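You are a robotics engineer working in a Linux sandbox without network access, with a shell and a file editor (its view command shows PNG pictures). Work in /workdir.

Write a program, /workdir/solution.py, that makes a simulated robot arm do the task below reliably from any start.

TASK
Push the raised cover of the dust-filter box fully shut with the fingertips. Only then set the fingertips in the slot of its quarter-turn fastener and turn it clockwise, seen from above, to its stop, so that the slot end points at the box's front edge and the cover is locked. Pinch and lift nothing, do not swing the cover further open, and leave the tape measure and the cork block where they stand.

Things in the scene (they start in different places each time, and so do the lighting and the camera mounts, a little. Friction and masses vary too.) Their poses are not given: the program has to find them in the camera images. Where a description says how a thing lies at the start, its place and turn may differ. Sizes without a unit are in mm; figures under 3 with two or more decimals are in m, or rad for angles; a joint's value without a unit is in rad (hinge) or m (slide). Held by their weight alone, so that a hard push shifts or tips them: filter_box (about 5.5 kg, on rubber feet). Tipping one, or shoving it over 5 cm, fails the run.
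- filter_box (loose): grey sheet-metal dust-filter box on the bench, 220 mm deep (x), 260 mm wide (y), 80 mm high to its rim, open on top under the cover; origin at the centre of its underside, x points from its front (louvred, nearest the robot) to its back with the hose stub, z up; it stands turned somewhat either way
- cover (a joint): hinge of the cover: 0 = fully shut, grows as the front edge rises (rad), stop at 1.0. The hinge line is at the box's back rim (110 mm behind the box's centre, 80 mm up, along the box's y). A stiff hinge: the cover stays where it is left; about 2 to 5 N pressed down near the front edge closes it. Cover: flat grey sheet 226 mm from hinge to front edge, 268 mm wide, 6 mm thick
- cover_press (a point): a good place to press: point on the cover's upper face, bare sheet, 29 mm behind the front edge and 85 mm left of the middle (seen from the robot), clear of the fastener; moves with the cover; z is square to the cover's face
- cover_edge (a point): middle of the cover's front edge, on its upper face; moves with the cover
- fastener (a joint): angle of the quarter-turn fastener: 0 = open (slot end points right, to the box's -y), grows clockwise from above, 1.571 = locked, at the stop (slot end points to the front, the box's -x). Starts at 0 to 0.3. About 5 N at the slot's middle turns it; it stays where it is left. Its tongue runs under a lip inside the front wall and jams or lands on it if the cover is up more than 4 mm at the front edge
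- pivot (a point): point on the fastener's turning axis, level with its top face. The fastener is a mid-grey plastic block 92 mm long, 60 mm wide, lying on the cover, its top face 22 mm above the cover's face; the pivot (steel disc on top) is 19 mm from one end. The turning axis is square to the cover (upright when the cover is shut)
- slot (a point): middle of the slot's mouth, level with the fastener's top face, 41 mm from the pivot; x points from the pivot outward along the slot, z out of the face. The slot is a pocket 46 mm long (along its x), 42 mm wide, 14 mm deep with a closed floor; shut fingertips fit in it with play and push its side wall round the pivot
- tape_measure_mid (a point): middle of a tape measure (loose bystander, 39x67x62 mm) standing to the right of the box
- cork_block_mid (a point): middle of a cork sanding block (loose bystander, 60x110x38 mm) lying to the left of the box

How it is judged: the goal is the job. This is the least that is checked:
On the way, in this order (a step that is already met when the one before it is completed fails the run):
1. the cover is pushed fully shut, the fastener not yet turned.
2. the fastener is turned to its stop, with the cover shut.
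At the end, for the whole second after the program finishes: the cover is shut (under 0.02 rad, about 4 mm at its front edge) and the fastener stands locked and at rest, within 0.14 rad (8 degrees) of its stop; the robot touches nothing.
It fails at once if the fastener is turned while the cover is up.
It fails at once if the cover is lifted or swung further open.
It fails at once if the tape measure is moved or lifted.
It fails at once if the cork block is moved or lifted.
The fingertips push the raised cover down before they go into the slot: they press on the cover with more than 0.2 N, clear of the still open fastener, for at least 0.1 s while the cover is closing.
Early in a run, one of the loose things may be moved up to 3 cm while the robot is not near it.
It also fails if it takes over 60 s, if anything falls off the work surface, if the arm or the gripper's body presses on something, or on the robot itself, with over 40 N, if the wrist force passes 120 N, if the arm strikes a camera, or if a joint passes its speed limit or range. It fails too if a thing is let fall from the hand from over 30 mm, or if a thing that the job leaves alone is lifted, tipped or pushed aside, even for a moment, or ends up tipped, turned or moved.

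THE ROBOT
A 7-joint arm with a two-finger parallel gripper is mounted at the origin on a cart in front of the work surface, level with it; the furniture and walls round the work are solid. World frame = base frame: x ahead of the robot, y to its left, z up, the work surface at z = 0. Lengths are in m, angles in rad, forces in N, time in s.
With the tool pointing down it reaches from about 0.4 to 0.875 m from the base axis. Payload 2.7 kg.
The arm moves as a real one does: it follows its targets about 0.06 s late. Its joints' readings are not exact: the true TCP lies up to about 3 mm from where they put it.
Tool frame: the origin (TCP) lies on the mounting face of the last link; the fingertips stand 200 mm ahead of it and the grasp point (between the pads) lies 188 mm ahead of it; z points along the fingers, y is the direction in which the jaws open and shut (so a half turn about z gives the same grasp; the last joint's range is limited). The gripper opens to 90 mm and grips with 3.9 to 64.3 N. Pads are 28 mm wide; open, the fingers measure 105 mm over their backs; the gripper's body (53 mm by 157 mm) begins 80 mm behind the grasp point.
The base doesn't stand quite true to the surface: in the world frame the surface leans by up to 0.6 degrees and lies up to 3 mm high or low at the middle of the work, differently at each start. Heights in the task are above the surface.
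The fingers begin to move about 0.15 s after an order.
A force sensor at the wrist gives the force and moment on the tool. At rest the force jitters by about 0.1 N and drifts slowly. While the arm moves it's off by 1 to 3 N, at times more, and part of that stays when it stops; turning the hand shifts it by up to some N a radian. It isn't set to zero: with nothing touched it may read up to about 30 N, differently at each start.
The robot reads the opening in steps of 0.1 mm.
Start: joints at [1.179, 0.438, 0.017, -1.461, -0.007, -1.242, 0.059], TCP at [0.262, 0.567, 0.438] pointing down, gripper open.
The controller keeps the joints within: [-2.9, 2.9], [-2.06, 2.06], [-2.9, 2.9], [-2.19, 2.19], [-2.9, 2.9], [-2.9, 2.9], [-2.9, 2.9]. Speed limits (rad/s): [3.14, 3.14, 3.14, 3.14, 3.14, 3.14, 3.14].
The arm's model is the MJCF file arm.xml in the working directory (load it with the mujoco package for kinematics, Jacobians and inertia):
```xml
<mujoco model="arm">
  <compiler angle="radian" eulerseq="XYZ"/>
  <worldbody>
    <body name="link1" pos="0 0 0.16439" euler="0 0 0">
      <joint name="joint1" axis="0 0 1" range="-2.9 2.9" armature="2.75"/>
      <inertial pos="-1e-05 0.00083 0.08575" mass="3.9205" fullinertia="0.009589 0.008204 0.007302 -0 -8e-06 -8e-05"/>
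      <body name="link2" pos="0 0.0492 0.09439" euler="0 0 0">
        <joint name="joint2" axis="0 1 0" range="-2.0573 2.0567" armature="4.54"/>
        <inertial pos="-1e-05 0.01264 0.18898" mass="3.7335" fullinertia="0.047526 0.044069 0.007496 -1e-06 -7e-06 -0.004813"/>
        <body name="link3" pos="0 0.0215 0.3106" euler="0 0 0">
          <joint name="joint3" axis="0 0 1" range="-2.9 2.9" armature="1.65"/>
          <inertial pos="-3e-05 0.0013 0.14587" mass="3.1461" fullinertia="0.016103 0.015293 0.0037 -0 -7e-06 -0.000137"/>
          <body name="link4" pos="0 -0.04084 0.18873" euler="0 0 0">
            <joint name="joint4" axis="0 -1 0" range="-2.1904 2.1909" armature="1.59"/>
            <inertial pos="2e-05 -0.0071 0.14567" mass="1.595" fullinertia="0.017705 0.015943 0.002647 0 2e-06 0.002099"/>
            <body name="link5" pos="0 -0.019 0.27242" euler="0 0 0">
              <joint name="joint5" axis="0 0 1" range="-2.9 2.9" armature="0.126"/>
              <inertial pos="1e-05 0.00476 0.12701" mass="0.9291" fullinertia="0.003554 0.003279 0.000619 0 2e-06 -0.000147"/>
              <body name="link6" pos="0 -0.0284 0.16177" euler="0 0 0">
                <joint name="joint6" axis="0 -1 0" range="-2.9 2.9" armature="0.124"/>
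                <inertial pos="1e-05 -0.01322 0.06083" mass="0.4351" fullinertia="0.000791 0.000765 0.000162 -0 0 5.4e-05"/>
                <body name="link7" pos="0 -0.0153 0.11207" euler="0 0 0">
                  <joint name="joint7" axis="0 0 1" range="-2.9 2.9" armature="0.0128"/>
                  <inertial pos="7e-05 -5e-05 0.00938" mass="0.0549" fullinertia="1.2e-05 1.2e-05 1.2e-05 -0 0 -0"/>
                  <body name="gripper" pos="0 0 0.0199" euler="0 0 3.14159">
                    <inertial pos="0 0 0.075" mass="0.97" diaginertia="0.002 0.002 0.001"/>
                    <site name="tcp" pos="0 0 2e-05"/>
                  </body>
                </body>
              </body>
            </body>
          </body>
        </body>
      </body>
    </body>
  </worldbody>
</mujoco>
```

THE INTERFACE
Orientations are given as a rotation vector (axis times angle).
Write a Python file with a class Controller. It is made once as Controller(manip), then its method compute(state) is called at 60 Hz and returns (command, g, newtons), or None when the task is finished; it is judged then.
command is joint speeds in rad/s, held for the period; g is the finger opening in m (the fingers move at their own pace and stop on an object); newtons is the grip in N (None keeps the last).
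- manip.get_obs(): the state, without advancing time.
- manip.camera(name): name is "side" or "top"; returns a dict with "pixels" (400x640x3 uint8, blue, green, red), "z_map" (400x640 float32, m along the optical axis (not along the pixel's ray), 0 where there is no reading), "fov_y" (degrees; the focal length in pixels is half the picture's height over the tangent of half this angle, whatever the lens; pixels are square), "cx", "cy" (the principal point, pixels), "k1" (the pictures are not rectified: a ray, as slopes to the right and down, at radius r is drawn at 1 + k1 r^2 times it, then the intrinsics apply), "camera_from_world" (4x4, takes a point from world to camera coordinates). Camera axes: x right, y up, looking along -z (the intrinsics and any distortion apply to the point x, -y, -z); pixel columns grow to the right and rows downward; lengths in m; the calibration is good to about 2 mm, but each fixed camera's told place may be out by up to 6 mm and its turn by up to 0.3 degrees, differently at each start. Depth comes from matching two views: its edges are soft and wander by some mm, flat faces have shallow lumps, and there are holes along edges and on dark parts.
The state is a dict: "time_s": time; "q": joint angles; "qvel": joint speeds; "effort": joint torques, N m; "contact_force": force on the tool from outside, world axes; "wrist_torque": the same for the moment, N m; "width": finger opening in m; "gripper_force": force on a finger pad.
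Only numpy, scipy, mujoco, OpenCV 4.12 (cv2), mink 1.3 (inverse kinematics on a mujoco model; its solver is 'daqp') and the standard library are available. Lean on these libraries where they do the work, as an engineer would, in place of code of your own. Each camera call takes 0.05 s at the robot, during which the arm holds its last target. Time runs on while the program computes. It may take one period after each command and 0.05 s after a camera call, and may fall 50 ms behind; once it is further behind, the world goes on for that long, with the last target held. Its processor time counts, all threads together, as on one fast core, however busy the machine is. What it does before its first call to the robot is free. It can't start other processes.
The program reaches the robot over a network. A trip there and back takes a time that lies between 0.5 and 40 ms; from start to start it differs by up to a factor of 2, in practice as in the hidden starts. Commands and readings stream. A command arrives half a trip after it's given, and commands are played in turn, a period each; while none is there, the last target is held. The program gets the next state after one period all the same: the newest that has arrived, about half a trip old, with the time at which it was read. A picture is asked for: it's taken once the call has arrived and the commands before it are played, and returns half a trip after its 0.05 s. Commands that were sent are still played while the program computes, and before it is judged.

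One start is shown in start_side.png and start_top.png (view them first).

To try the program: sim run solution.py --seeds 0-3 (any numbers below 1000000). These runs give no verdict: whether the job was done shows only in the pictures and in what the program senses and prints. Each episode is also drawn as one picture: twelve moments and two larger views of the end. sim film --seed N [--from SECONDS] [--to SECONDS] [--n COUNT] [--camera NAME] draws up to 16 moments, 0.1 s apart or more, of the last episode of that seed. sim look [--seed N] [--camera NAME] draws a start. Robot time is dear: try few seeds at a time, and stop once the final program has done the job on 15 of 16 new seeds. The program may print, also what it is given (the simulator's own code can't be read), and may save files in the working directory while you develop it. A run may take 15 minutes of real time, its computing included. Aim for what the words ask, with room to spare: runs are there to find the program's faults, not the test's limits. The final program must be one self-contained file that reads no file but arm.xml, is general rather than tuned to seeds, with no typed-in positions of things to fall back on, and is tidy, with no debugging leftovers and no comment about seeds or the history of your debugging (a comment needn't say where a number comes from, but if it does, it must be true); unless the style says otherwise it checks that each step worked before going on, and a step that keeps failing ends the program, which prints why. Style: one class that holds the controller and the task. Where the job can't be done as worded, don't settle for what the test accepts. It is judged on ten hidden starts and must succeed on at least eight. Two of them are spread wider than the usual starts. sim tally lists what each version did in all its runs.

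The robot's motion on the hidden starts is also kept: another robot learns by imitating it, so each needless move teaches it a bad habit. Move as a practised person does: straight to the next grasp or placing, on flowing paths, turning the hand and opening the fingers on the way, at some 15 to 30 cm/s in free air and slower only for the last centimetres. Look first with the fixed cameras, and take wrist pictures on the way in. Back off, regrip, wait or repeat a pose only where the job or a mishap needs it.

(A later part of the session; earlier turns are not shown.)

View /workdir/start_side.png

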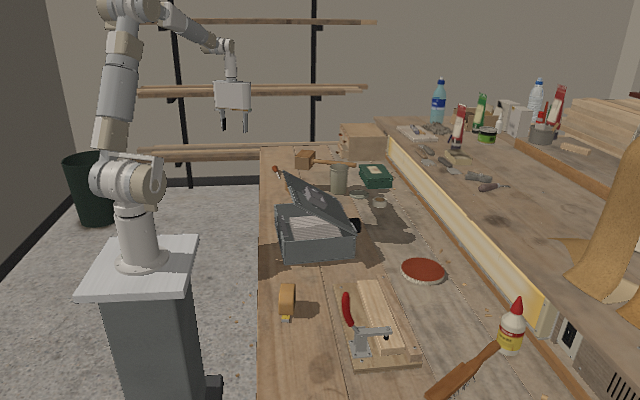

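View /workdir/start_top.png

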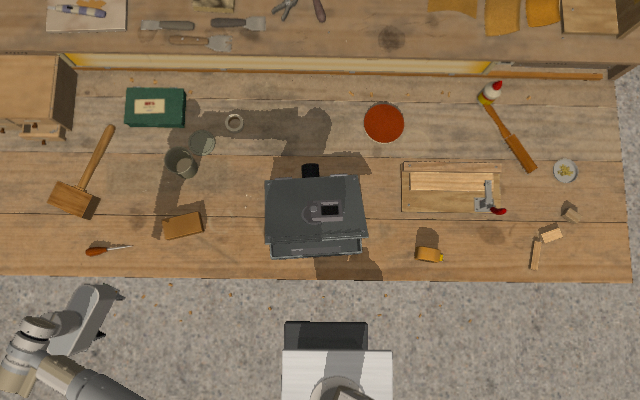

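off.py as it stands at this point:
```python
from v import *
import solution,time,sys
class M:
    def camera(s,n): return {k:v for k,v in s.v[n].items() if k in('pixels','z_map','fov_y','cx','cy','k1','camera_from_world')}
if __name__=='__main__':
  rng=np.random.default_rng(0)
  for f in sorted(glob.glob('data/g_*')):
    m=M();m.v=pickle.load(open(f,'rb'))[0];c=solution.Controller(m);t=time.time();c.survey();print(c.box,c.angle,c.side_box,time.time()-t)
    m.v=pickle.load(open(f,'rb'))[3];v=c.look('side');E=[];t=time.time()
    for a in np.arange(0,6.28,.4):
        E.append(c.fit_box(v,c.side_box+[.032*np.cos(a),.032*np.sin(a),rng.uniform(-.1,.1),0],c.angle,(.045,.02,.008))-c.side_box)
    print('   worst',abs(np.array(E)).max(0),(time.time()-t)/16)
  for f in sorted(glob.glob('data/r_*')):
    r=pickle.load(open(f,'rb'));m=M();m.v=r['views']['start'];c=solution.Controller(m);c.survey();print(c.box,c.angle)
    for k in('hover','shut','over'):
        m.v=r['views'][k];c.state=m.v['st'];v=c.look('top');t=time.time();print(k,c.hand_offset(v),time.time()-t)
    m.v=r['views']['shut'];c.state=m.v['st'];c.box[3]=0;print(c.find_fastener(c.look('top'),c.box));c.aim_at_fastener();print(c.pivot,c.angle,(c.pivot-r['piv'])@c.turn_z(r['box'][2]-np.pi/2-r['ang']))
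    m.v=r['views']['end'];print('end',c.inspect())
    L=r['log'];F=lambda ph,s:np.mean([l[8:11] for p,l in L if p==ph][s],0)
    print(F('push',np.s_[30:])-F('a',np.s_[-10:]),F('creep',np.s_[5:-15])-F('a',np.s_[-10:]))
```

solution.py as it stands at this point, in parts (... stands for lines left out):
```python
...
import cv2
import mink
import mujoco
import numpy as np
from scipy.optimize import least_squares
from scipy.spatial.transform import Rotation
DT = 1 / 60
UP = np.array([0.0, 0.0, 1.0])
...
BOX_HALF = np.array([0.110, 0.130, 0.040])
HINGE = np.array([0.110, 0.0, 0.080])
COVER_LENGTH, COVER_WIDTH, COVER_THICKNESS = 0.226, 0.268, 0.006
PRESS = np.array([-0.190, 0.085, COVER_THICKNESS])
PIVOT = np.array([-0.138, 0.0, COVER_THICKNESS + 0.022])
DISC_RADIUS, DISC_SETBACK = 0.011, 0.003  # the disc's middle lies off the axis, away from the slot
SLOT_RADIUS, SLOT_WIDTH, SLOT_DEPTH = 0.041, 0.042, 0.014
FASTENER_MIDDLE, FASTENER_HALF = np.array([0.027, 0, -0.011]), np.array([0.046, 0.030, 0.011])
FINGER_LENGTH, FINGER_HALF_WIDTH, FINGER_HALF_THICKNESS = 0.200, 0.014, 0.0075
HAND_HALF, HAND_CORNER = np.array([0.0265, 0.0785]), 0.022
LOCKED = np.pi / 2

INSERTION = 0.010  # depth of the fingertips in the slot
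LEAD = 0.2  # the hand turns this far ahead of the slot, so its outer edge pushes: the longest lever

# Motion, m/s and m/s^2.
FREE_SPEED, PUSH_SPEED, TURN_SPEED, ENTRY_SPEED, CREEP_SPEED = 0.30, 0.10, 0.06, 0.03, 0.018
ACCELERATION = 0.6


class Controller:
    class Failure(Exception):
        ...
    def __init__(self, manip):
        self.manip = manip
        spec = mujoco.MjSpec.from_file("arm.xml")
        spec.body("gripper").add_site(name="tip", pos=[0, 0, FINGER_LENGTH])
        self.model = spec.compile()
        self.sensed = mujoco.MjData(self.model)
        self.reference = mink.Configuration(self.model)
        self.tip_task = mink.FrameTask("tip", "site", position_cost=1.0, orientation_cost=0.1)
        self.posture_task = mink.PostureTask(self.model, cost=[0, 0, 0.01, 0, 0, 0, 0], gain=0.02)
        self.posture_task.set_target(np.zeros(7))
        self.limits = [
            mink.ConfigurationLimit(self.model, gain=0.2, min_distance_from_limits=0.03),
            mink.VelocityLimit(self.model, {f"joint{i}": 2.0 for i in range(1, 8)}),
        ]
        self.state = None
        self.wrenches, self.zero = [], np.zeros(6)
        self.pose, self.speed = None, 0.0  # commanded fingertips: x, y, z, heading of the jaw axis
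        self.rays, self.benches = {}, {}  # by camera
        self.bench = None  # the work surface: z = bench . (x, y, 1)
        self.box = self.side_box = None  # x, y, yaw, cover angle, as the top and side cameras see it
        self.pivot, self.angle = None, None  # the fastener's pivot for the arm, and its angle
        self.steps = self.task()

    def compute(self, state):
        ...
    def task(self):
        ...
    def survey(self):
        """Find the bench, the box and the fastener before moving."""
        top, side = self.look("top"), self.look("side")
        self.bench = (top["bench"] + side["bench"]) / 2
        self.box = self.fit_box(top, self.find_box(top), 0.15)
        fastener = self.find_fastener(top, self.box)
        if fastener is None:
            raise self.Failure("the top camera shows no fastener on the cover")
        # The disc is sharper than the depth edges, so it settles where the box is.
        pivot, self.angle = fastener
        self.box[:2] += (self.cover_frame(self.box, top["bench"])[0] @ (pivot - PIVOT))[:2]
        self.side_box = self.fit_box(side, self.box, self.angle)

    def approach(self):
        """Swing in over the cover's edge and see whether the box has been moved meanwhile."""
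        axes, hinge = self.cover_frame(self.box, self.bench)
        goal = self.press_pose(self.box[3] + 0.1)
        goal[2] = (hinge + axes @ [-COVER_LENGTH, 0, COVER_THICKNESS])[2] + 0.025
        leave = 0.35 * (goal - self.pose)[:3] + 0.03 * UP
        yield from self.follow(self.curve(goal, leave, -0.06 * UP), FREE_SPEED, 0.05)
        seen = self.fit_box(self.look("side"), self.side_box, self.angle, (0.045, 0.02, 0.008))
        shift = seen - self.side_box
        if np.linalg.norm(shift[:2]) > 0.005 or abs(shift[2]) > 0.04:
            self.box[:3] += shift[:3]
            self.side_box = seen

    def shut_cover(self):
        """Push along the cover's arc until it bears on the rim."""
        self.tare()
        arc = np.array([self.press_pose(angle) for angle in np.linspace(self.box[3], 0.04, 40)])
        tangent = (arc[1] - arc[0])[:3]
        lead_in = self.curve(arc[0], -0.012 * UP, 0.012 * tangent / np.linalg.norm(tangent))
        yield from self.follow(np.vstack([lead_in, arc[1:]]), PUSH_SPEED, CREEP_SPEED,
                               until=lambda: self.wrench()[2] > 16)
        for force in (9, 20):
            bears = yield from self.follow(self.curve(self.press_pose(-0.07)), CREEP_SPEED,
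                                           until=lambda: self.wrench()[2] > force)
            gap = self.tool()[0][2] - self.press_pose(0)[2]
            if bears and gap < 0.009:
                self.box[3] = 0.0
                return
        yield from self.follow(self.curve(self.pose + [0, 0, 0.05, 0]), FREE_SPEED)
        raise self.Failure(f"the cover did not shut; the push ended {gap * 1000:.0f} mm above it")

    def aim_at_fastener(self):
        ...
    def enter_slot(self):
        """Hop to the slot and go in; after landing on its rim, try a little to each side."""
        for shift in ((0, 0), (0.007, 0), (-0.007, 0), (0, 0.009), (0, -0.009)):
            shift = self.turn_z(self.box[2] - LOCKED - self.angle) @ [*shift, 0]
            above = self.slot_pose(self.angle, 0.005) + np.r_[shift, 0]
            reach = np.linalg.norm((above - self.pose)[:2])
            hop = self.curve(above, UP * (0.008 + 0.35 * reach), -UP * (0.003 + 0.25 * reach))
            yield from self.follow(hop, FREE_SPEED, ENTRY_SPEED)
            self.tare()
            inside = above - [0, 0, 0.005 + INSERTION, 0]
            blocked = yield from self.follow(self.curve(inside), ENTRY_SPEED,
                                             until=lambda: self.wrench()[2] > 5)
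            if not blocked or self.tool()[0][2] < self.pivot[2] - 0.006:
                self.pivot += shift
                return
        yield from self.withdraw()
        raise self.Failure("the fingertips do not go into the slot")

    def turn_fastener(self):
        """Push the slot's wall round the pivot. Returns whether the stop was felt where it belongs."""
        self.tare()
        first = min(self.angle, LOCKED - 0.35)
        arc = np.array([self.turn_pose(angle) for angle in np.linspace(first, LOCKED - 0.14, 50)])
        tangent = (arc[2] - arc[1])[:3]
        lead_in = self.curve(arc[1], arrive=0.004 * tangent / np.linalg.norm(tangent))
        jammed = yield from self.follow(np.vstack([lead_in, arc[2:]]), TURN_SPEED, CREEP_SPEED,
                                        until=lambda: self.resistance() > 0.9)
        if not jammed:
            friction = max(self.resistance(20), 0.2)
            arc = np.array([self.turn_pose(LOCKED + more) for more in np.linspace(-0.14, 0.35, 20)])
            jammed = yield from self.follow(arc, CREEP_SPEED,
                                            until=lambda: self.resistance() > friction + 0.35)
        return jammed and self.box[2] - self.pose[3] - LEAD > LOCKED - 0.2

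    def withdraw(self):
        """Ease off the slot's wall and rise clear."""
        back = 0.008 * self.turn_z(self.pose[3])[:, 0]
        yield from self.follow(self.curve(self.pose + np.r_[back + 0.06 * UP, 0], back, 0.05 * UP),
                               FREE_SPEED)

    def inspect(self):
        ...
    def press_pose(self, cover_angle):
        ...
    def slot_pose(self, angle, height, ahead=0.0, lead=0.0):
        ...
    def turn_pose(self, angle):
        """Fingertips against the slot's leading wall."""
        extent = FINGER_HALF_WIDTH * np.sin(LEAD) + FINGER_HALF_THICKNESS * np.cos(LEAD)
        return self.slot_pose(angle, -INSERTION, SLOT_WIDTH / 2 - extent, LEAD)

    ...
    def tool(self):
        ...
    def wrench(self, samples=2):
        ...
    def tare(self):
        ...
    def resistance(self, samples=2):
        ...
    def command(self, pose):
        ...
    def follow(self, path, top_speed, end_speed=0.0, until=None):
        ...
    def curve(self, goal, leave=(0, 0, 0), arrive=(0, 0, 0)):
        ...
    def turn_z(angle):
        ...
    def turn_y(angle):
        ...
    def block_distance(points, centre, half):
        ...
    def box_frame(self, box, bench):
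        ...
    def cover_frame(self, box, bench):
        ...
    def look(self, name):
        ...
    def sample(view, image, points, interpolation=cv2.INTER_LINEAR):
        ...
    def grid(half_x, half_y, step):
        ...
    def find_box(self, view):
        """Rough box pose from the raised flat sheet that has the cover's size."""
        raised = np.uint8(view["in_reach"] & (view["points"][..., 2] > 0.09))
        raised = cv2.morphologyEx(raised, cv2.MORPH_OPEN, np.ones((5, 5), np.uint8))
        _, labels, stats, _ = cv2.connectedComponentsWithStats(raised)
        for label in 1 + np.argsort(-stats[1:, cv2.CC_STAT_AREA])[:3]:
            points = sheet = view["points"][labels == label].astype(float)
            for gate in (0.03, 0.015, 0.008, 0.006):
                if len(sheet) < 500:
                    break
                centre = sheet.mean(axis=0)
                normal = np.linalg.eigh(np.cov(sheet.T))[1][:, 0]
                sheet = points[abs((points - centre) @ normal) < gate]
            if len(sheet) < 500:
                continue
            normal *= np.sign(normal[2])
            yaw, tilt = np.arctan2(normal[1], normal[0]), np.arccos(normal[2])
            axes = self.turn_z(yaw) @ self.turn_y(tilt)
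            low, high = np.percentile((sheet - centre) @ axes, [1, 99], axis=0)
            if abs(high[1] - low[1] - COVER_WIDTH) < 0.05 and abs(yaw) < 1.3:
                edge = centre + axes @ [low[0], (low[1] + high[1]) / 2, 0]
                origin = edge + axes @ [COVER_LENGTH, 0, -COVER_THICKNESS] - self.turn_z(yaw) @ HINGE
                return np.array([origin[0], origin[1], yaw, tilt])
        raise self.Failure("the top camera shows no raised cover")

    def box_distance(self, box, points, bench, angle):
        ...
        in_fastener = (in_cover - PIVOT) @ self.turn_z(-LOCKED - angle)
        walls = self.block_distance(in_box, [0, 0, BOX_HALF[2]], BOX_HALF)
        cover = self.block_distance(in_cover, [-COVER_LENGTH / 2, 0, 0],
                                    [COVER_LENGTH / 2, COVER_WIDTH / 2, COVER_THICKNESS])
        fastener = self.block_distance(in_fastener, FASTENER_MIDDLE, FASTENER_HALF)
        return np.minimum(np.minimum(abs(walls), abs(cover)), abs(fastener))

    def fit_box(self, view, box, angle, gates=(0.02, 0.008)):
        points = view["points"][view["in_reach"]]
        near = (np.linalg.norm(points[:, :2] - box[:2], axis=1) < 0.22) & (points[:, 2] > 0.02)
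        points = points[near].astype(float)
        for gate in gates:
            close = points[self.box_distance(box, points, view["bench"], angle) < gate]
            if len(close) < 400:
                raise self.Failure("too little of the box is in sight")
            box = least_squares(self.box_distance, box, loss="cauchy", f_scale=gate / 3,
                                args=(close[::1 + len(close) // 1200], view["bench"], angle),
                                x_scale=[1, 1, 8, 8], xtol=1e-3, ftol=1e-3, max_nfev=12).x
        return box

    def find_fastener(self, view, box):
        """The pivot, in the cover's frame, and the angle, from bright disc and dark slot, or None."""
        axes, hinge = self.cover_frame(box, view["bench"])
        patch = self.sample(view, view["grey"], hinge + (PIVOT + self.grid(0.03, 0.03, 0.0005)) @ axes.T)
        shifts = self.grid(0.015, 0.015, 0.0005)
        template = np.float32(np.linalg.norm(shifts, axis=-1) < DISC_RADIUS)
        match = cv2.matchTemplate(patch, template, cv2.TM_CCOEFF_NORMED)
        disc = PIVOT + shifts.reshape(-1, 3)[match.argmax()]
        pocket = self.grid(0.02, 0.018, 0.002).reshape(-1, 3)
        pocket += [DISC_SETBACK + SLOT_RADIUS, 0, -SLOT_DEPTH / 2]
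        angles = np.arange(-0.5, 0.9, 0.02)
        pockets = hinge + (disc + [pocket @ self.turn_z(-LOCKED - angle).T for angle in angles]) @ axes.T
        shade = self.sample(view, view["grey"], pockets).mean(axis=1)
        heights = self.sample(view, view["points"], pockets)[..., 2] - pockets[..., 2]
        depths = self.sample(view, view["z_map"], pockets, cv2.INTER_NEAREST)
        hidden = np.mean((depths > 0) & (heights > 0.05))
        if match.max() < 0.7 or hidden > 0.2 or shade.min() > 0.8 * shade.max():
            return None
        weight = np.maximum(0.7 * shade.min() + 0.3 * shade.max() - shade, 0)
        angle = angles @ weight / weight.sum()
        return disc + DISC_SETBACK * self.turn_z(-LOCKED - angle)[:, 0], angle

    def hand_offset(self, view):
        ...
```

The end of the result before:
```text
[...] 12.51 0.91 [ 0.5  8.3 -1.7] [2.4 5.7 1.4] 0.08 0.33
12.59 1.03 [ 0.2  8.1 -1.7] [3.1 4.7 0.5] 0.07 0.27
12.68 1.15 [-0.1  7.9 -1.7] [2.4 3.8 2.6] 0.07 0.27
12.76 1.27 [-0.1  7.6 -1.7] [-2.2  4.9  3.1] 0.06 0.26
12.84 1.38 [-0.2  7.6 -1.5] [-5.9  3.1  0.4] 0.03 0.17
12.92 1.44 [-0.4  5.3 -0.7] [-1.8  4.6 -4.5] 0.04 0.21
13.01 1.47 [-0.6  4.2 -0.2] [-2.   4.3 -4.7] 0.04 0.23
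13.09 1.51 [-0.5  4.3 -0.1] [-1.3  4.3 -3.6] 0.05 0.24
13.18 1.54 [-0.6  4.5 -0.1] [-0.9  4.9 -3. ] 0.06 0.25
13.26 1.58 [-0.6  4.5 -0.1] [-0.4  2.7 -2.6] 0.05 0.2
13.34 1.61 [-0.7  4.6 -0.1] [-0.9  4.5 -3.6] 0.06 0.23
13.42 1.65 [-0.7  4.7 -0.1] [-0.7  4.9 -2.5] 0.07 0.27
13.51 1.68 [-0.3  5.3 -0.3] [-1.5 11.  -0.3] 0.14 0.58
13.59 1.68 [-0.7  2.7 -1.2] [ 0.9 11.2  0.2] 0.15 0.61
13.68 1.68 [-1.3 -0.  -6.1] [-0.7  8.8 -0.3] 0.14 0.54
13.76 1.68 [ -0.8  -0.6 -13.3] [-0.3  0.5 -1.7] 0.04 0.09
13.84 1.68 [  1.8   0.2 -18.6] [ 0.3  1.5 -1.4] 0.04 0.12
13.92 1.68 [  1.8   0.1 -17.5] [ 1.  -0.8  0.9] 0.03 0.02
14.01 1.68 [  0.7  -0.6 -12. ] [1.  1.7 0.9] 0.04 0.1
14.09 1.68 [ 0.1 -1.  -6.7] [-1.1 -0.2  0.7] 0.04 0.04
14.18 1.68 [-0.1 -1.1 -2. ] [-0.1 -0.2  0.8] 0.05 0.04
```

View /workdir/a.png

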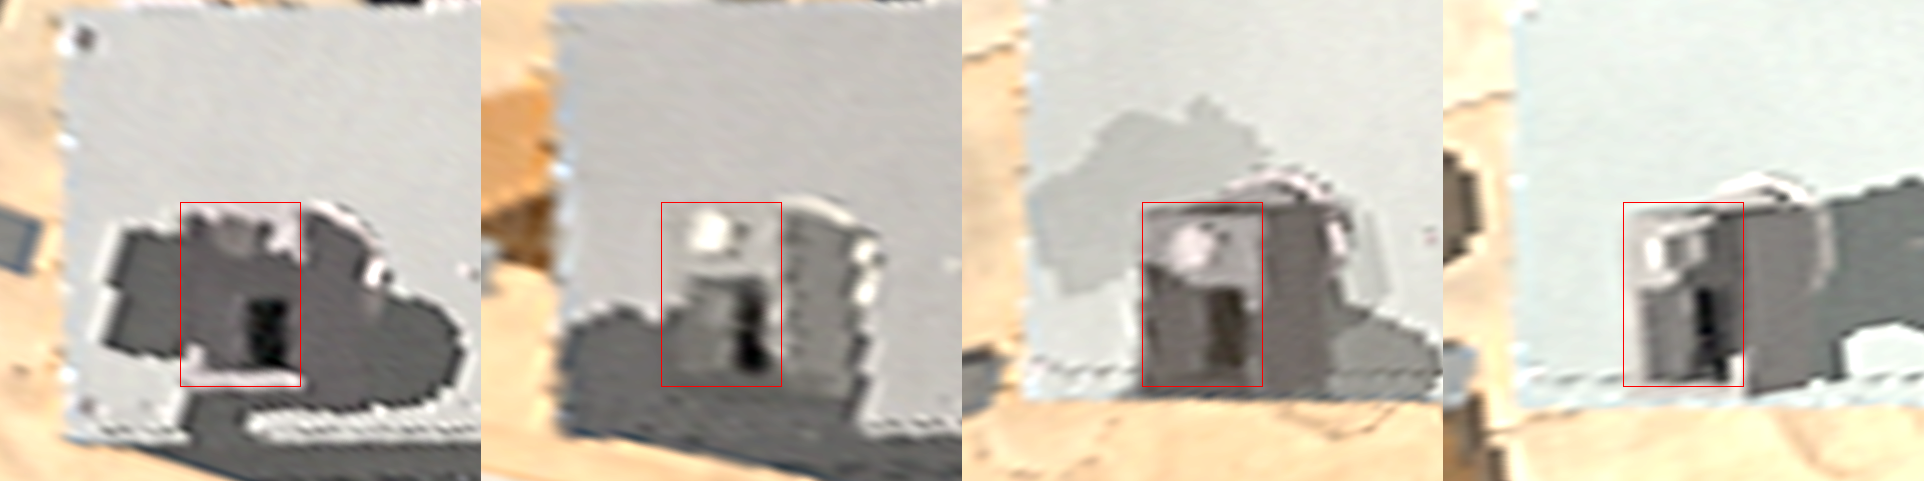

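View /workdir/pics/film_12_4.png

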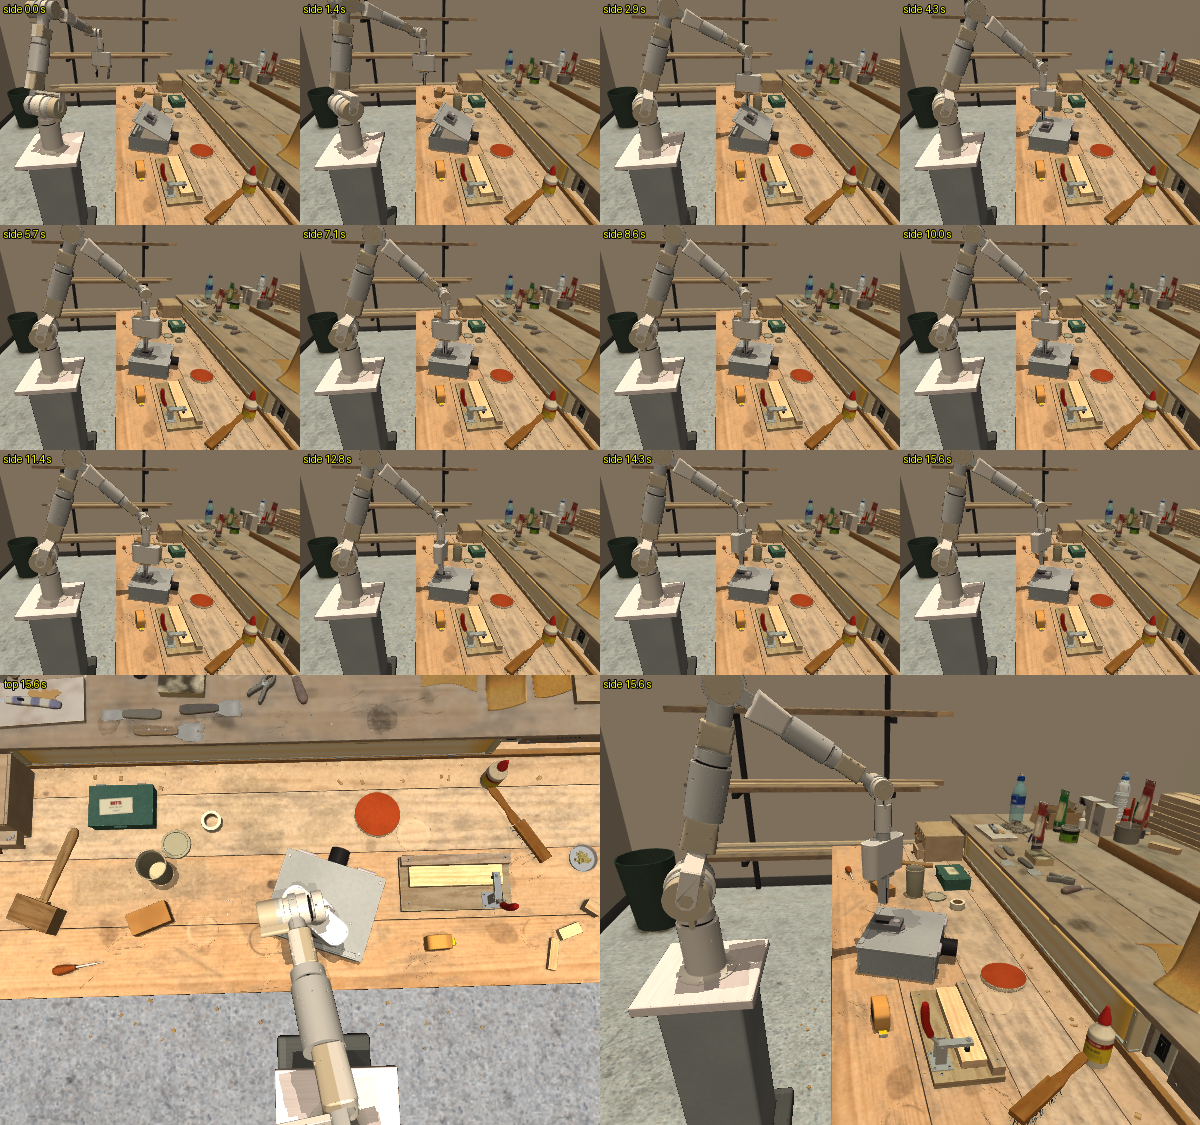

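```bash
cd /workdir; cat > q4.py <<'E'
from off import *
for f in sorted(glob.glob('data/s_*'))[-2:]:
    r=pickle.load(open(f,'rb'));L=r['log'];c=solution.Controller(None);c.reference.update(L[0][1][14:21]);print(r['box'])
    for i,(p,l) in enumerate(L):
        c.command(l[1:5])
        if i%(12 if p!='probe' else 40)==0: print(p,l[0].round(2),((c.reference.data.site('tip').xpos-l[1:4])*1000).round(1),((l[14:21]-c.reference.q)*1000).round(1),c.reference.q.round(2))
E
python q4.py
```

```text
[ 0.5658  0.0221 -0.3318  0.    ]
hover 0.0 [-0. -0.  0.] [-0.1  1.2  0.3  1.8  0.  -2.2  0.2] [ 1.18  0.44  0.02 -1.46 -0.01 -1.24  0.06]
hover 0.32 [-0. -0. -0.] [14.5 10.9  3.9 16.3 -1.7 -4.6 13.4] [ 1.16  0.42  0.01 -1.48 -0.01 -1.24  0.04]
hover 0.52 [-0. -0. -0.] [29.9 18.9  4.6 24.9 -3.4 -5.  29.2] [ 1.11  0.38  0.01 -1.53 -0.   -1.23 -0.02]
hover 0.72 [-0. -0. -0.] [41.1 19.9  2.9 25.9 -2.7 -4.5 43.4] [ 1.02  0.34  0.01 -1.59 -0.   -1.22 -0.12]
hover 0.92 [-0. -0. -0.] [43.7 13.9  2.1 18.8 -2.7 -2.8 47.9] [ 0.93  0.3   0.01 -1.63 -0.   -1.21 -0.22]
hover 1.12 [-0. -0. -0.] [46.6  8.3  2.  12.1 -2.5 -1.6 51.5] [ 0.82  0.27  0.   -1.66 -0.   -1.21 -0.34]
hover 1.32 [-0. -0. -0.] [48.7  2.3  1.9  5.6 -2.5 -1.  54. ] [ 0.71  0.25  0.   -1.68 -0.   -1.21 -0.46]
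hover 1.52 [-0. -0. -0.] [49.6 -4.   1.7 -0.8 -2.5 -0.9 55.4] [ 0.6   0.25  0.   -1.68 -0.   -1.21 -0.59]
hover 1.72 [-0. -0. -0.] [ 49.1 -16.4   1.6 -12.3  -2.4  -1.9  55.3] [ 0.49  0.26  0.   -1.67 -0.   -1.21 -0.72]
hover 1.92 [-0. -0. -0.] [ 47.2 -26.7   1.6 -19.5  -2.6  -4.   53.8] [ 0.38  0.29 -0.   -1.65  0.   -1.2  -0.84]
hover 2.12 [-0. -0. -0.] [ 31.  -28.4   0.9 -14.9  -2.7  -9.7  37.2] [ 0.3   0.33 -0.   -1.63  0.   -1.19 -0.94]
hover 2.32 [-0. -0.  0.] [  6.8 -20.8   0.5  -1.1  -2.7 -15.9  10.9] [ 0.26  0.35 -0.   -1.63  0.   -1.16 -0.98]
push 2.58 [-0. -0.  0.] [ -1.9  -9.1   0.2  16.   -0.4 -17.2  -0.8] [ 0.26  0.36 -0.   -1.65  0.   -1.12 -0.98]
push 2.78 [-0. -0.  0.] [ -5.8  -6.    0.2  16.8  -0.5 -19.6  -3.8] [ 0.27  0.37 -0.   -1.69  0.   -1.08 -0.97]
push 2.98 [-0. -0.  0.] [ -6.6  -2.    0.2  18.7  -0.4 -19.1  -4.7] [ 0.27  0.38 -0.   -1.73  0.   -1.03 -0.97]
push 3.18 [-0. -0.  0.] [ -4.3  -4.9   0.2  16.7  -0.6 -19.2  -3.8] [ 0.28  0.39 -0.   -1.77  0.   -0.99 -0.96]
push 3.38 [-0. -0.  0.] [ -2.6  -7.3   0.2  14.3  -0.5 -19.5  -2.8] [ 0.29  0.4  -0.   -1.8   0.   -0.94 -0.95]
push 3.58 [-0. -0.  0.] [ -1.5  -9.3   0.1  11.7  -0.5 -19.4  -1.8] [ 0.29  0.42 -0.   -1.83  0.   -0.9  -0.95]
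push 3.78 [-0. -0.  0.] [ -0.3  -7.1   0.2   5.9   0.5 -11.7  -0.5] [ 0.3   0.44 -0.   -1.85  0.   -0.86 -0.94]
push 3.98 [-0. -0.  0.] [ 0.2 -2.   0.1  1.6  0.6 -3.7  0.1] [ 0.3   0.44 -0.   -1.85  0.   -0.85 -0.94]
push 4.18 [-0. -0.  0.] [ 0.2 -3.2  0.1  2.1  0.6 -3.5  0.1] [ 0.3   0.45 -0.   -1.85  0.   -0.84 -0.94]
push 4.38 [-0. -0.  0.] [ 0.1 -3.2  0.1  2.2  0.6 -3.6  0.1] [ 0.3   0.45 -0.   -1.86  0.   -0.83 -0.94]
enter 4.65 [-0. -0.  0.] [ 4.7 15.   0.1 -6.3  0.7 22.9  2.2] [ 0.29  0.43 -0.   -1.85  0.   -0.86 -0.95]
enter 4.85 [-0.  0. -0.] [32.5 24.6  0.4 -7.2  0.5 23.2 13.4] [ 0.25  0.39 -0.   -1.84  0.   -0.91 -0.97]
enter 5.05 [-0.  0. -0.] [51.   9.8  0.5  2.9  0.3  8.5 23.1] [ 0.15  0.37 -0.   -1.84  0.   -0.93 -1.01]
enter 5.25 [-0. -0.  0.] [ 29.2  -6.1  -2.1  11.6   0.2 -11.4  14.8] [ 0.07  0.37 -0.   -1.85  0.   -0.92 -1.05]
enter 5.45 [-0. -0.  0.] [  3.9 -15.   -2.3  10.    0.2 -15.2   2.6] [ 0.05  0.39 -0.   -1.87  0.   -0.89 -1.06]
enter 5.65 [-0. -0.  0.] [ 0.3 -5.9 -2.5  3.8  0.3 -6.7  0.2] [ 0.05  0.4  -0.   -1.87  0.   -0.87 -1.06]
enter 5.85 [-0. -0.  0.] [ 0.5 -5.  -2.6  3.5  0.4 -6.   0.1] [ 0.05  0.4  -0.   -1.88  0.   -0.86 -1.06]
probe 6.25 [0. 0. 0.] [ 0.6 -0.3 -2.9  0.6  0.4  0.  -0. ] [ 0.05  0.41 -0.   -1.88  0.   -0.85 -1.06]
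probe 6.92 [-0.  0. -0.] [ 1.3  4.  -0.1  1.7  0.5 -0.2  1.4] [ 0.04  0.41 -0.   -1.89  0.   -0.85 -1.07]
probe 7.58 [-0.  0. -0.] [-7.7 -4.   0.7 -4.2  0.7  2.5 -7.7] [ 0.04  0.41 -0.   -1.89  0.   -0.85 -1.07]
probe 8.25 [-0.  0. -0.] [-1.8 -2.2  0.6 -0.7 -0.5  0.9 -1.4] [ 0.06  0.41  0.   -1.88 -0.   -0.85 -1.06]
probe 8.92 [-0.  0. -0.] [-1.4 -1.4  0.5 -0.2 -0.5  0.3 -1.3] [ 0.07  0.42  0.   -1.87 -0.   -0.86 -1.05]
probe 9.58 [-0. -0. -0.] [ 0.1  2.5  0.6  4.2 -1.1 -1.7 -0.8] [ 0.05  0.41 -0.   -1.88  0.   -0.85 -1.06]
probe 10.25 [-0. -0. -0.] [-3.8  0.4  0.6  2.8 -1.1 -0.8 -0.9] [ 0.06  0.4  -0.   -1.9   0.   -0.84 -1.05]
probe 10.92 [-0. -0. -0.] [ 0.4 -1.7  0.5 -0.3 -0.2  1.8  0.5] [ 0.06  0.39 -0.   -1.91  0.   -0.84 -1.05]
turn 11.65 [-0. -0. -0.] [ -3.5   5.   -0.2  10.7  -0.3  -3.5 -96.8] [ 0.06  0.4  -0.   -1.89  0.   -0.85 -0.95]
turn 11.85 [-0. -0. -0.] [ -14.6   14.1   -0.7   18.4   -0.7  -10.2 -116.4] [ 0.07  0.39 -0.   -1.91  0.   -0.84 -0.71]
turn 12.05 [-0. -0. -0.] [ -18.4   12.3   -2.4   14.9   -1.4   -8.3 -135. ] [ 0.09  0.38 -0.   -1.93  0.   -0.83 -0.41]
turn 12.25 [-0. -0. -0.] [ -19.5    9.8   -2.6   10.5   -1.7   -8.1 -136.1] [ 0.12  0.37 -0.   -1.94  0.   -0.83 -0.1 ]
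turn 12.45 [-0.  0. -0.] [ -19.2    6.9   -2.6    5.7   -1.9   -7.4 -136. ] [ 0.14  0.37 -0.   -1.94  0.   -0.83  0.2 ]
turn 12.65 [-0.  0. -0.] [ -17.8    0.5   -2.7   -4.    -2.1   -3.  -132.5] [ 0.16  0.38 -0.   -1.93  0.   -0.83  0.51]
turn 12.85 [-0.  0. -0.] [-10.1  -1.4  -3.3  -4.   -1.8  -1.4 -42.9] [ 0.17  0.38 -0.   -1.92  0.   -0.84  0.61]
turn 13.05 [-0.  0. -0.] [-10.2  -2.3  -3.6  -4.8  -1.6  -1.5 -41.6] [ 0.17  0.39 -0.   -1.92  0.   -0.84  0.7 ]
turn 13.25 [-0.  0. -0.] [ -9.9  -2.5  -3.9  -5.   -1.4  -1.6 -41.5] [ 0.18  0.39 -0.   -1.91  0.   -0.84  0.79]
turn 13.45 [-0.  0. -0.] [ -9.5  -2.8  -4.1  -5.3  -1.3  -1.7 -41.3] [ 0.18  0.4  -0.   -1.9   0.   -0.84  0.88]
out 13.65 [-0.  0. -0.] [-4.9  5.  -5.1  1.6 -1.4 -7.5 -2.2] [ 0.18  0.39 -0.   -1.91  0.   -0.84  0.92]
out 13.85 [-0. -0.  0.] [-1.  28.3 -5.3 -9.8 -0.8 28.1  1.4] [ 0.17  0.36 -0.   -1.89  0.   -0.89  0.91]
out 14.05 [-0. -0.  0.] [ -0.4  19.2  -5.6 -11.2  -0.5  24.6   0.3] [ 0.17  0.32 -0.   -1.86  0.   -0.96  0.91]
[ 0.6058  0.0389 -0.2629  0.    ]
hover 0.0 [-0. -0.  0.] [-0.1  1.2  0.3  1.8 -0.  -2.3  0.2] [ 1.18  0.44  0.02 -1.46 -0.01 -1.24  0.06]
hover 0.32 [-0. -0. -0.] [14.3 12.   3.9 13.9 -1.7 -3.9 12.9] [ 1.16  0.42  0.01 -1.48 -0.01 -1.24  0.04]
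hover 0.52 [-0. -0. -0.] [28.3 17.1  4.4 20.  -3.3 -3.7 28.2] [ 1.11  0.39  0.01 -1.52 -0.   -1.23 -0.02]
hover 0.72 [-0. -0. -0.] [38.3 16.3  2.9 19.8 -2.7 -3.1 41.9] [ 1.02  0.35  0.01 -1.57 -0.   -1.22 -0.13]
hover 0.92 [-0. -0. -0.] [40.  10.8  2.3 13.4 -2.7 -1.8 46. ] [ 0.92  0.31  0.01 -1.61 -0.   -1.22 -0.24]
hover 1.12 [-0. -0. -0.] [42.   5.7  2.1  7.3 -2.6 -0.6 49.1] [ 0.82  0.29  0.   -1.63 -0.   -1.22 -0.36]
hover 1.32 [-0. -0. -0.] [43.2  0.2  1.9  1.3 -2.5  1.5 51.1] [ 0.71  0.28  0.   -1.63 -0.   -1.22 -0.49]
hover 1.52 [-0. -0. -0.] [43.3 -6.7  1.9 -7.5 -2.4  4.6 51.9] [ 0.6   0.29  0.   -1.63 -0.   -1.23 -0.62]
hover 1.72 [-0. -0. -0.] [ 42.4 -19.7   1.8 -18.4  -2.5   7.5  51.6] [ 0.49  0.31  0.   -1.6  -0.   -1.23 -0.75]
hover 1.92 [-0. -0. -0.] [ 40.4 -26.1   1.7 -22.3  -2.6   5.4  50.1] [ 0.39  0.34  0.   -1.57 -0.   -1.23 -0.88]
hover 2.12 [-0. -0. -0.] [ 27.8 -27.2   1.2 -18.1  -2.7  -4.5  36.7] [ 0.31  0.38  0.   -1.54 -0.   -1.22 -0.99]
hover 2.32 [-0. -0. -0.] [  7.  -19.7   0.7  -3.8  -2.7 -13.2  12.3] [ 0.27  0.41  0.   -1.54 -0.   -1.19 -1.04]
push 2.58 [-0. -0.  0.] [ -1.6  -7.9   0.5  14.5  -0.5 -14.4  -0.5] [ 0.27  0.42  0.   -1.56 -0.   -1.16 -1.04]
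push 2.78 [-0. -0.  0.] [ -5.3  -5.    0.5  16.3  -0.5 -17.6  -3.7] [ 0.27  0.43 -0.   -1.59  0.   -1.12 -1.03]
push 2.98 [-0. -0.  0.] [ -6.1  -1.4   0.6  17.6  -0.6 -17.3  -4. ] [ 0.28  0.44 -0.   -1.63  0.   -1.07 -1.03]
push 3.18 [-0. -0.  0.] [ -3.4  -4.2  -0.4  15.5   0.2 -17.8  -3.1] [ 0.29  0.44 -0.   -1.67  0.   -1.03 -1.02]
push 3.38 [-0. -0.  0.] [ -2.   -6.2  -0.7  12.9   0.3 -17.4  -2.3] [ 0.29  0.45 -0.   -1.71  0.   -0.98 -1.01]
push 3.58 [-0. -0.  0.] [ -1.3  -8.   -0.7  10.6   0.3 -17.1  -1.4] [ 0.3   0.47 -0.   -1.74  0.   -0.94 -1.01]
push 3.78 [-0. -0.  0.] [ -0.3  -6.   -0.6   5.1   0.3 -10.   -0.5] [ 0.3   0.49 -0.   -1.75  0.   -0.9  -1.01]
push 3.98 [-0. -0.  0.] [-0.  -1.9 -0.7  1.7  0.3 -2.9 -0. ] [ 0.3   0.49 -0.   -1.76  0.   -0.89 -1.01]
push 4.18 [-0. -0.  0.] [-0.1 -3.  -0.7  2.2  0.4 -2.8 -0.1] [ 0.3   0.5  -0.   -1.76  0.   -0.89 -1.01]
push 4.38 [-0. -0.  0.] [-0.2 -2.9 -0.7  2.1  0.4 -2.7 -0.1] [ 0.3   0.5  -0.   -1.76  0.   -0.88 -1.01]
push 4.58 [-0. -0.  0.] [-0.3 -2.7 -0.7  1.9  0.4 -2.8 -0. ] [ 0.3   0.5  -0.   -1.77  0.   -0.87 -1.01]
enter 4.78 [-0. -0.  0.] [-0.3 -2.4 -0.8  1.9  0.4 -2.9 -0. ] [ 0.3   0.51 -0.   -1.77  0.   -0.87 -1.01]
enter 5.04 [-0. -0.  0.] [ 5.8 16.9 -0.6 -6.7  0.4 23.6 -1. ] [ 0.3   0.49 -0.   -1.76  0.   -0.89 -1.01]
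enter 5.24 [-0.  0. -0.] [30.9 22.2 -0.2 -2.9  0.2 17.9 -4.7] [ 0.25  0.45 -0.   -1.76  0.   -0.94 -1.  ]
enter 5.44 [ 0.  0. -0.] [42.5  8.1  0.4 11.9 -0.2  3.8 -5.8] [ 0.16  0.42 -0.   -1.77  0.   -0.95 -0.98]
enter 5.64 [-0.  0.  0.] [ 21.9  -5.9   0.5  13.1  -0.3 -15.4  -2.7] [ 0.09  0.42 -0.   -1.79  0.   -0.93 -0.97]
enter 5.84 [-0. -0.  0.] [  1.5 -12.9   0.4   7.7  -0.2 -11.4  -0.2] [ 0.08  0.44 -0.   -1.8   0.   -0.9  -0.97]
enter 6.04 [-0. -0.  0.] [ 0.3 -5.8  0.2  3.6 -0.1 -5.7 -0. ] [ 0.08  0.45 -0.   -1.81  0.   -0.89 -0.97]
enter 6.24 [-0. -0.  0.] [ 0.4 -4.5 -0.   3.1 -0.  -5.3 -0. ] [ 0.08  0.45 -0.   -1.81  0.   -0.88 -0.97]
probe 6.91 [-0.  0. -0.] [ 1.3  2.  -0.4  2.   0.2 -0.3  2.6] [ 0.07  0.46 -0.   -1.82  0.   -0.87 -0.97]
probe 7.58 [-0.  0. -0.] [ 1.1  0.3 -0.5  1.9  0.3 -0.4  1.2] [ 0.06  0.45 -0.   -1.83  0.   -0.86 -0.98]
probe 8.24 [-0.  0. -0.] [-7.7 -9.3 -0.8 -6.8  0.4  4.7 -3.7] [ 0.08  0.46 -0.   -1.81  0.   -0.87 -0.97]
probe 8.91 [-0.  0. -0.] [-1.1 -1.5 -0.8 -0.3  0.4  0.5 -1.2] [ 0.08  0.46  0.   -1.81 -0.   -0.87 -0.96]
probe 9.57 [-0.  0. -0.] [ 7.9  5.7 -0.7 10.3 -1.1 -5.2  3.9] [ 0.08  0.46 -0.   -1.81  0.   -0.87 -0.97]
probe 10.24 [-0. -0. -0.] [-2.9  0.1 -0.7  2.8 -1.2 -1.  -1.7] [ 0.08  0.45 -0.   -1.82  0.   -0.87 -0.96]
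probe 10.91 [-0. -0. -0.] [-1.1  0.1  0.8  2.5 -1.2 -0.7 -0.9] [ 0.09  0.44 -0.   -1.84  0.   -0.86 -0.96]
probe 11.58 [-0. -0. -0.] [ 6.2 -8.9  0.7 -6.1  0.   4.   2.5] [ 0.08  0.46  0.   -1.81 -0.   -0.87 -0.97]
turn 11.84 [-0. -0. -0.] [ 0.6 -1.6  0.7  0.4 -0.   0.5 -4.5] [ 0.08  0.46 -0.   -1.81  0.   -0.87 -0.96]
turn 12.04 [-0. -0. -0.] [-10.4  11.7   1.6  19.3  -0.6  -8.7 -85.3] [ 0.09  0.44 -0.   -1.84  0.   -0.86 -0.74]
turn 12.24 [-0. -0. -0.] [ -16.4   12.1    2.5   15.2   -1.4   -8.2 -120.8] [ 0.11  0.43 -0.   -1.85  0.   -0.85 -0.47]
turn 12.44 [-0. -0. -0.] [ -17.9    9.9    3.3   11.3   -1.8   -8.1 -122.7] [ 0.13  0.43 -0.   -1.86  0.   -0.85 -0.16]
turn 12.64 [-0.  0. -0.] [ -17.9    7.4    3.9    7.1   -2.1   -7.6 -122.7] [ 0.15  0.43 -0.   -1.86  0.   -0.85  0.14]
turn 12.84 [-0.  0. -0.] [ -17.2    1.9    4.3   -1.2   -2.6   -1.6 -119.9] [ 0.17  0.43 -0.   -1.86  0.   -0.85  0.44]
turn 13.04 [-0.  0. -0.] [-10.7  -1.3   3.9  -2.2  -2.2   0.2 -39. ] [ 0.18  0.44 -0.   -1.85  0.   -0.86  0.56]
turn 13.24 [-0.  0. -0.] [-10.8  -1.9   3.6  -3.2  -2.    0.8 -37.8] [ 0.19  0.44 -0.   -1.84  0.   -0.86  0.65]
turn 13.44 [-0.  0. -0.] [-10.7  -2.1   3.3  -3.7  -1.9   0.4 -37.7] [ 0.19  0.44 -0.   -1.84  0.   -0.86  0.74]
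out 13.64 [-0.  0. -0.] [-3.5  8.3  1.8  3.1 -1.8 -0.4  0.5] [ 0.18  0.44 -0.   -1.84  0.   -0.86  0.75]
out 13.84 [-0. -0.  0.] [ -0.5  26.6   1.6 -12.2   0.4  28.3   0.9] [ 0.18  0.4  -0.   -1.82  0.   -0.92  0.75]
out 14.04 [-0. -0.  0.] [ 0.  13.3  1.3 -7.5  0.6 17.5  0.2] [ 0.18  0.37 -0.   -1.8   0.   -0.98  0.75]
```

```bash
cd /workdir; python - <<'E'
s=open('solution.py').read()
def rep(a,b):
    global s
    assert s.count(a)==1,a
    s=s.replace(a,b)
rep('''INSERTION = 0.010  # depth of the fingertips in the slot
LEAD = 0.2  # the hand turns this far ahead of the slot, so its outer edge pushes: the longest lever
''','''# The fingertips sink in the slot while turning, so that their friction holds the cover down.
ENTRY_DEPTH, FINAL_DEPTH = 0.008, 0.0105
# The hand turns ahead of the slot, so that the fingertips' outer edge pushes, on the longest lever.
LEAD = 0.2
TO_WALL = SLOT_WIDTH / 2 - FINGER_HALF_WIDTH * np.sin(LEAD) - FINGER_HALF_THICKNESS * np.cos(LEAD)
''')
rep("0.005 + INSERTION","0.005 + ENTRY_DEPTH")
rep("self.pivot[2] - 0.006:","self.pivot[2] - 0.005:")
rep('''        extent = FINGER_HALF_WIDTH * np.sin(LEAD) + FINGER_HALF_THICKNESS * np.cos(LEAD)
        return self.slot_pose(angle, -INSERTION, SLOT_WIDTH / 2 - extent, LEAD)
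''','''        depth = np.interp(angle, [0.2, LOCKED], [ENTRY_DEPTH, FINAL_DEPTH])
        return self.slot_pose(angle, -depth, TO_WALL, LEAD)
''')
rep("first, LOCKED - 0.14, 50","first, LOCKED - 0.06, 50")
rep("np.linspace(-0.14, 0.35, 20)","np.linspace(-0.06, 0.5, 20)")
rep('''        return jammed and self.box[2] - self.pose[3] - LEAD > LOCKED - 0.2
''','''        x, y, _ = (self.tool()[0] - self.pivot) @ self.turn_z(self.box[2])
        short_of_stop = np.arctan2(-y, -x) + np.arctan2(TO_WALL, SLOT_RADIUS)
        return resisted and short_of_stop < 0.13
''')
s=s.replace("jammed = yield from self.follow(np.vstack([lead_in, arc[2:]]), TURN_SPEED, CREEP_SPEED,\n","resisted = yield from self.follow(np.vstack([lead_in, arc[2:]]), TURN_SPEED, CREEP_SPEED,\n  ").replace("if not jammed","if not resisted").replace("jammed = yield from self.follow(arc, CREEP_SPEED,\n","resisted = yield from self.follow(arc, CREEP_SPEED,\n  ")
rep('''        back = 0.008 * self.turn_z(self.pose[3])[:, 0]
        yield from self.follow(self.curve(self.pose + np.r_[back + 0.06 * UP, 0], back, 0.05 * UP),
                               FREE_SPEED)
''','''        back = 0.013 * self.turn_z(self.pose[3] + LEAD)[:, 0]
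        goal = self.pose + np.r_[back + 0.06 * UP, 0]
        yield from self.follow(self.curve(goal, 1.4 * back, 0.055 * UP), FREE_SPEED)
''')
rep("self.press_pose(-0.07)","self.press_pose(-0.11)")
rep('''        self.bench = (top["bench"] + side["bench"]) / 2
''','')
rep('''        self.box = self.fit_box(top, self.find_box(top), 0.15)
        fastener = self.find_fastener(top, self.box)
        if fastener is None:
            raise self.Failure("the top camera shows no fastener on the cover")
        # The disc is sharper than the depth edges, so it settles where the box is.
        pivot, self.angle = fastener
        self.box[:2] += (self.cover_frame(self.box, top["bench"])[0] @ (pivot - PIVOT))[:2]
        self.side_box = self.fit_box(side, self.box, self.angle)
''','''        self.box = self.fit_box(top, self.find_box(top), self.angle)
        fastener = self.find_fastener(top, self.box)
        if fastener is not None:  # its picture is sharper than the box's depth edges
            pivot, self.angle = fastener
            self.box[:2] += (self.cover_frame(self.box, top["bench"])[0] @ (pivot - PIVOT))[:2]
        self.side_box = self.fit_box(side, self.box, self.angle, fit_cover=False)
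        # The bench is nearer to z = 0 than the cameras can tell, so their height counts only in part.
        self.bench = (top["bench"] + side["bench"]) / 2
        self.bench[2] -= 0.6 * self.bench @ [*self.box[:2], 1]
''')
rep('''        self.pivot, self.angle = None, None  # the fastener's pivot for the arm, and its angle
''','''        self.pivot = None  # the fastener's, in the arm's coordinates
        self.angle = 0.15  # the fastener's: the middle of its starting range until it is seen
''')
rep('''        seen = self.fit_box(self.look("side"), self.side_box, self.angle, (0.045, 0.02, 0.008))
''','''        seen = self.fit_box(self.look("side"), self.side_box, self.angle, fit_cover=False,
                            gates=(0.045, 0.02, 0.012, 0.008))
''')
rep('''    def fit_box(self, view, box, angle, gates=(0.02, 0.008)):
''','''    def fit_box(self, view, box, angle, fit_cover=True, gates=(0.02, 0.008)):
        """Refine a box pose against the depth points, taking in only ever nearer ones."""
        free = 4 if fit_cover else 3

        def misfit(values, points):
            return self.box_distance(np.r_[values, box[free:]], points, view["bench"], angle)

''')
a=s.index("            close = points[self.box_distance");b=s.index("    def find_fastener")
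s=s[:a]+'''            close = points[misfit(box[:free], points) < gate]
            if len(close) < 400:
                raise self.Failure("too little of the box is in sight")
            fit = least_squares(misfit, box[:free], args=(close[::1 + len(close) // 1200],),
                                loss="soft_l1", f_scale=gate / 3, x_scale=[1, 1, 8, 8][:free],
                                xtol=3e-4, ftol=3e-4, max_nfev=15)
            box = np.r_[fit.x, box[free:]]
        return box

'''+s[b:]
rep('''            low, high = np.percentile((sheet - centre) @ axes, [1, 99], axis=0)
            if abs(high[1] - low[1] - COVER_WIDTH) < 0.05''','''            low, high = np.percentile((sheet - centre) @ axes, [2, 98], axis=0)
            if abs(high[1] - low[1] - COVER_WIDTH) < 0.08''')
open('solution.py','w').write(s)
E
cat > off2.py <<'E'
from off import *
rng=np.random.default_rng(0)
for f in sorted(glob.glob('data/s_*')+glob.glob('data/r_*')):
    r=pickle.load(open(f,'rb'));m=M();m.v=r['views']['start'];c=solution.Controller(m);c.survey();print(c.box,round(c.angle,2),c.side_box-c.box)
    m.v=r['views']['hover'];v=c.look('side');E=[];t=time.time()
    for a in np.arange(0,6.28,.4):
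        E.append(c.fit_box(v,c.side_box+[.032*np.cos(a),.032*np.sin(a),rng.uniform(-.1,.1),0],c.angle,False,(.045,.02,.012,.008))-c.side_box)
    print('   worst',abs(np.array(E)).max(0),(time.time()-t)/16)
    m.v=r['views'].get('out',r['views'].get('end'));print('   ',c.inspect())
# reach
import itertools
for x,y,yaw,tilt in itertools.product((.47,.70),(-.15,0,.32),(-.6,.6),(.2,.8)):
    c=solution.Controller(None);c.reference.update(np.array([1.179,.438,.017,-1.461,-.007,-1.242,.059]));c.pose=np.array([.262,.567,.2375,-.433]);c.bench=np.zeros(3);c.box=np.array([x,y,yaw,tilt]);c.side_box=c.box.copy()
    c.look=lambda n:0;c.fit_box=lambda *a,**k:c.side_box;c.wrenches=[np.zeros(6)];E=[];V=[];cl=[];T=[]
    def run(g,clear=False):
        try:
          for v in g:
            c.state=dict(q=c.reference.q);p,R=c.tool();E.append(np.linalg.norm(p-c.pose[:3]));V.append(abs(v).max());T.append(np.arccos(-R[2,2]))
            if clear:
                ax,h=c.cover_frame(c.box,c.bench);cl.append(c.block_distance(((p-h)@ax)[None],[-.113,0,0],[.113,.134,.006])[0])
        except c.Failure: pass
    run(c.approach(),True)
    c.wrench=lambda *a:np.array([0,0,30*(c.pose[2]<.086),0,0,0]);run(c.shut_cover());ax,h=c.cover_frame(c.box,c.bench);c.pivot=h+ax@solution.PIVOT;run(c.enter_slot());run(c.turn_fastener());run(c.withdraw())
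    print(x,y,yaw,tilt,'err %.4f v %.2f tilt %.3f clear %.3f t %.1f'%(max(E),max(V),max(T),min(cl),len(E)/60))
E
OMP_NUM_THREADS=1 python off2.py
```

```text
[0.5219 0.2119 0.2144 0.3835] 0.13 [ 0.0085 -0.0119 -0.0064  0.    ]
   worst [0.0006 0.0007 0.0183 0.    ] 0.02881091833114624
    (np.float64(0.008776227466884435), np.float64(0.16000000000000006))
[0.5665 0.1699 0.2952 0.5361] 0.32 [-0.0063 -0.0019 -0.0054  0.    ]
   worst [0.0003 0.0007 0.0047 0.    ] 0.02829901874065399
    (np.float64(0.0020131944906231925), np.float64(1.4600000000000002))
[0.5779 0.0339 0.2451 0.3237] 0.16 [0.0032 0.0051 0.0041 0.    ]
   worst [0.0005 0.0003 0.0036 0.    ] 0.031751081347465515
    (np.float64(0.003388823436725296), np.float64(1.5200000000000002))
[0.5219 0.2119 0.2144 0.3835] 0.13 [ 0.0085 -0.0119 -0.0064  0.    ]
   worst [0.0006 0.0003 0.0147 0.    ] 0.027981996536254883
    (np.float64(0.0026505977847090215), np.float64(1.4800000000000002))
[ 0.5661  0.0217 -0.3276  0.4771] 0.16 [ 0.0056 -0.0036 -0.0111  0.    ]
   worst [0.0005 0.0003 0.0076 0.    ] 0.03915637731552124
    (np.float64(0.00036153799292266514), np.float64(1.6000000000000003))
[ 0.6064  0.0389 -0.2687  0.4753] 0.26 [-0.0004  0.0037  0.0023  0.    ]
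   worst [0.0204 0.0059 0.0037 0.    ] 0.03816963732242584
    (np.float64(0.002871146835412789), np.float64(1.5400000000000003))
0.47 -0.15 -0.6 0.2 err 0.0000 v 1.55 tilt 0.000 clear 0.034 t 8.7
0.47 -0.15 -0.6 0.8 err 0.0000 v 1.55 tilt 0.000 clear 0.049 t 10.2
0.47 -0.15 0.6 0.2 err 0.0001 v 1.51 tilt 0.001 clear 0.034 t 8.8
0.47 -0.15 0.6 0.8 err 0.0001 v 1.51 tilt 0.001 clear 0.051 t 10.1
0.47 0 -0.6 0.2 err 0.0000 v 1.58 tilt 0.000 clear 0.034 t 8.2
0.47 0 -0.6 0.8 err 0.0000 v 1.58 tilt 0.000 clear 0.050 t 9.8
0.47 0 0.6 0.2 err 0.0001 v 1.56 tilt 0.001 clear 0.034 t 8.3
0.47 0 0.6 0.8 err 0.0001 v 1.56 tilt 0.001 clear 0.051 t 9.6
0.47 0.32 -0.6 0.2 err 0.0000 v 1.54 tilt 0.000 clear 0.034 t 7.4
0.47 0.32 -0.6 0.8 err 0.0000 v 1.54 tilt 0.000 clear 0.051 t 9.0
0.47 0.32 0.6 0.2 err 0.0001 v 2.00 tilt 0.000 clear 0.034 t 7.3
0.47 0.32 0.6 0.8 err 0.0001 v 2.00 tilt 0.000 clear 0.051 t 8.8
0.7 -0.15 -0.6 0.2 err 0.0000 v 1.50 tilt 0.000 clear 0.034 t 9.0
0.7 -0.15 -0.6 0.8 err 0.0000 v 1.50 tilt 0.000 clear 0.047 t 10.6
0.7 -0.15 0.6 0.2 err 0.0000 v 1.48 tilt 0.000 clear 0.034 t 9.0
0.7 -0.15 0.6 0.8 err 0.0001 v 1.48 tilt 0.000 clear 0.051 t 10.4
0.7 0 -0.6 0.2 err 0.0000 v 1.51 tilt 0.000 clear 0.034 t 8.6
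0.7 0 -0.6 0.8 err 0.0000 v 1.51 tilt 0.000 clear 0.048 t 10.2
0.7 0 0.6 0.2 err 0.0001 v 1.49 tilt 0.000 clear 0.034 t 8.6
0.7 0 0.6 0.8 err 0.0001 v 1.49 tilt 0.000 clear 0.051 t 10.0
0.7 0.32 -0.6 0.2 err 0.0000 v 1.50 tilt 0.000 clear 0.034 t 8.0
0.7 0.32 -0.6 0.8 err 0.0000 v 1.50 tilt 0.000 clear 0.050 t 9.6
0.7 0.32 0.6 0.2 err 0.0001 v 1.50 tilt 0.000 clear 0.034 t 7.8
0.7 0.32 0.6 0.8 err 0.0001 v 1.50 tilt 0.000 clear 0.051 t 9.3
/workdir/off2.py:18: RuntimeWarning: invalid value encountered in arccos
  c.state=dict(q=c.reference.q);p,R=c.tool();E.append(np.linalg.norm(p-c.pose[:3]));V.append(abs(v).max());T.append(np.arccos(-R[2,2]))
```

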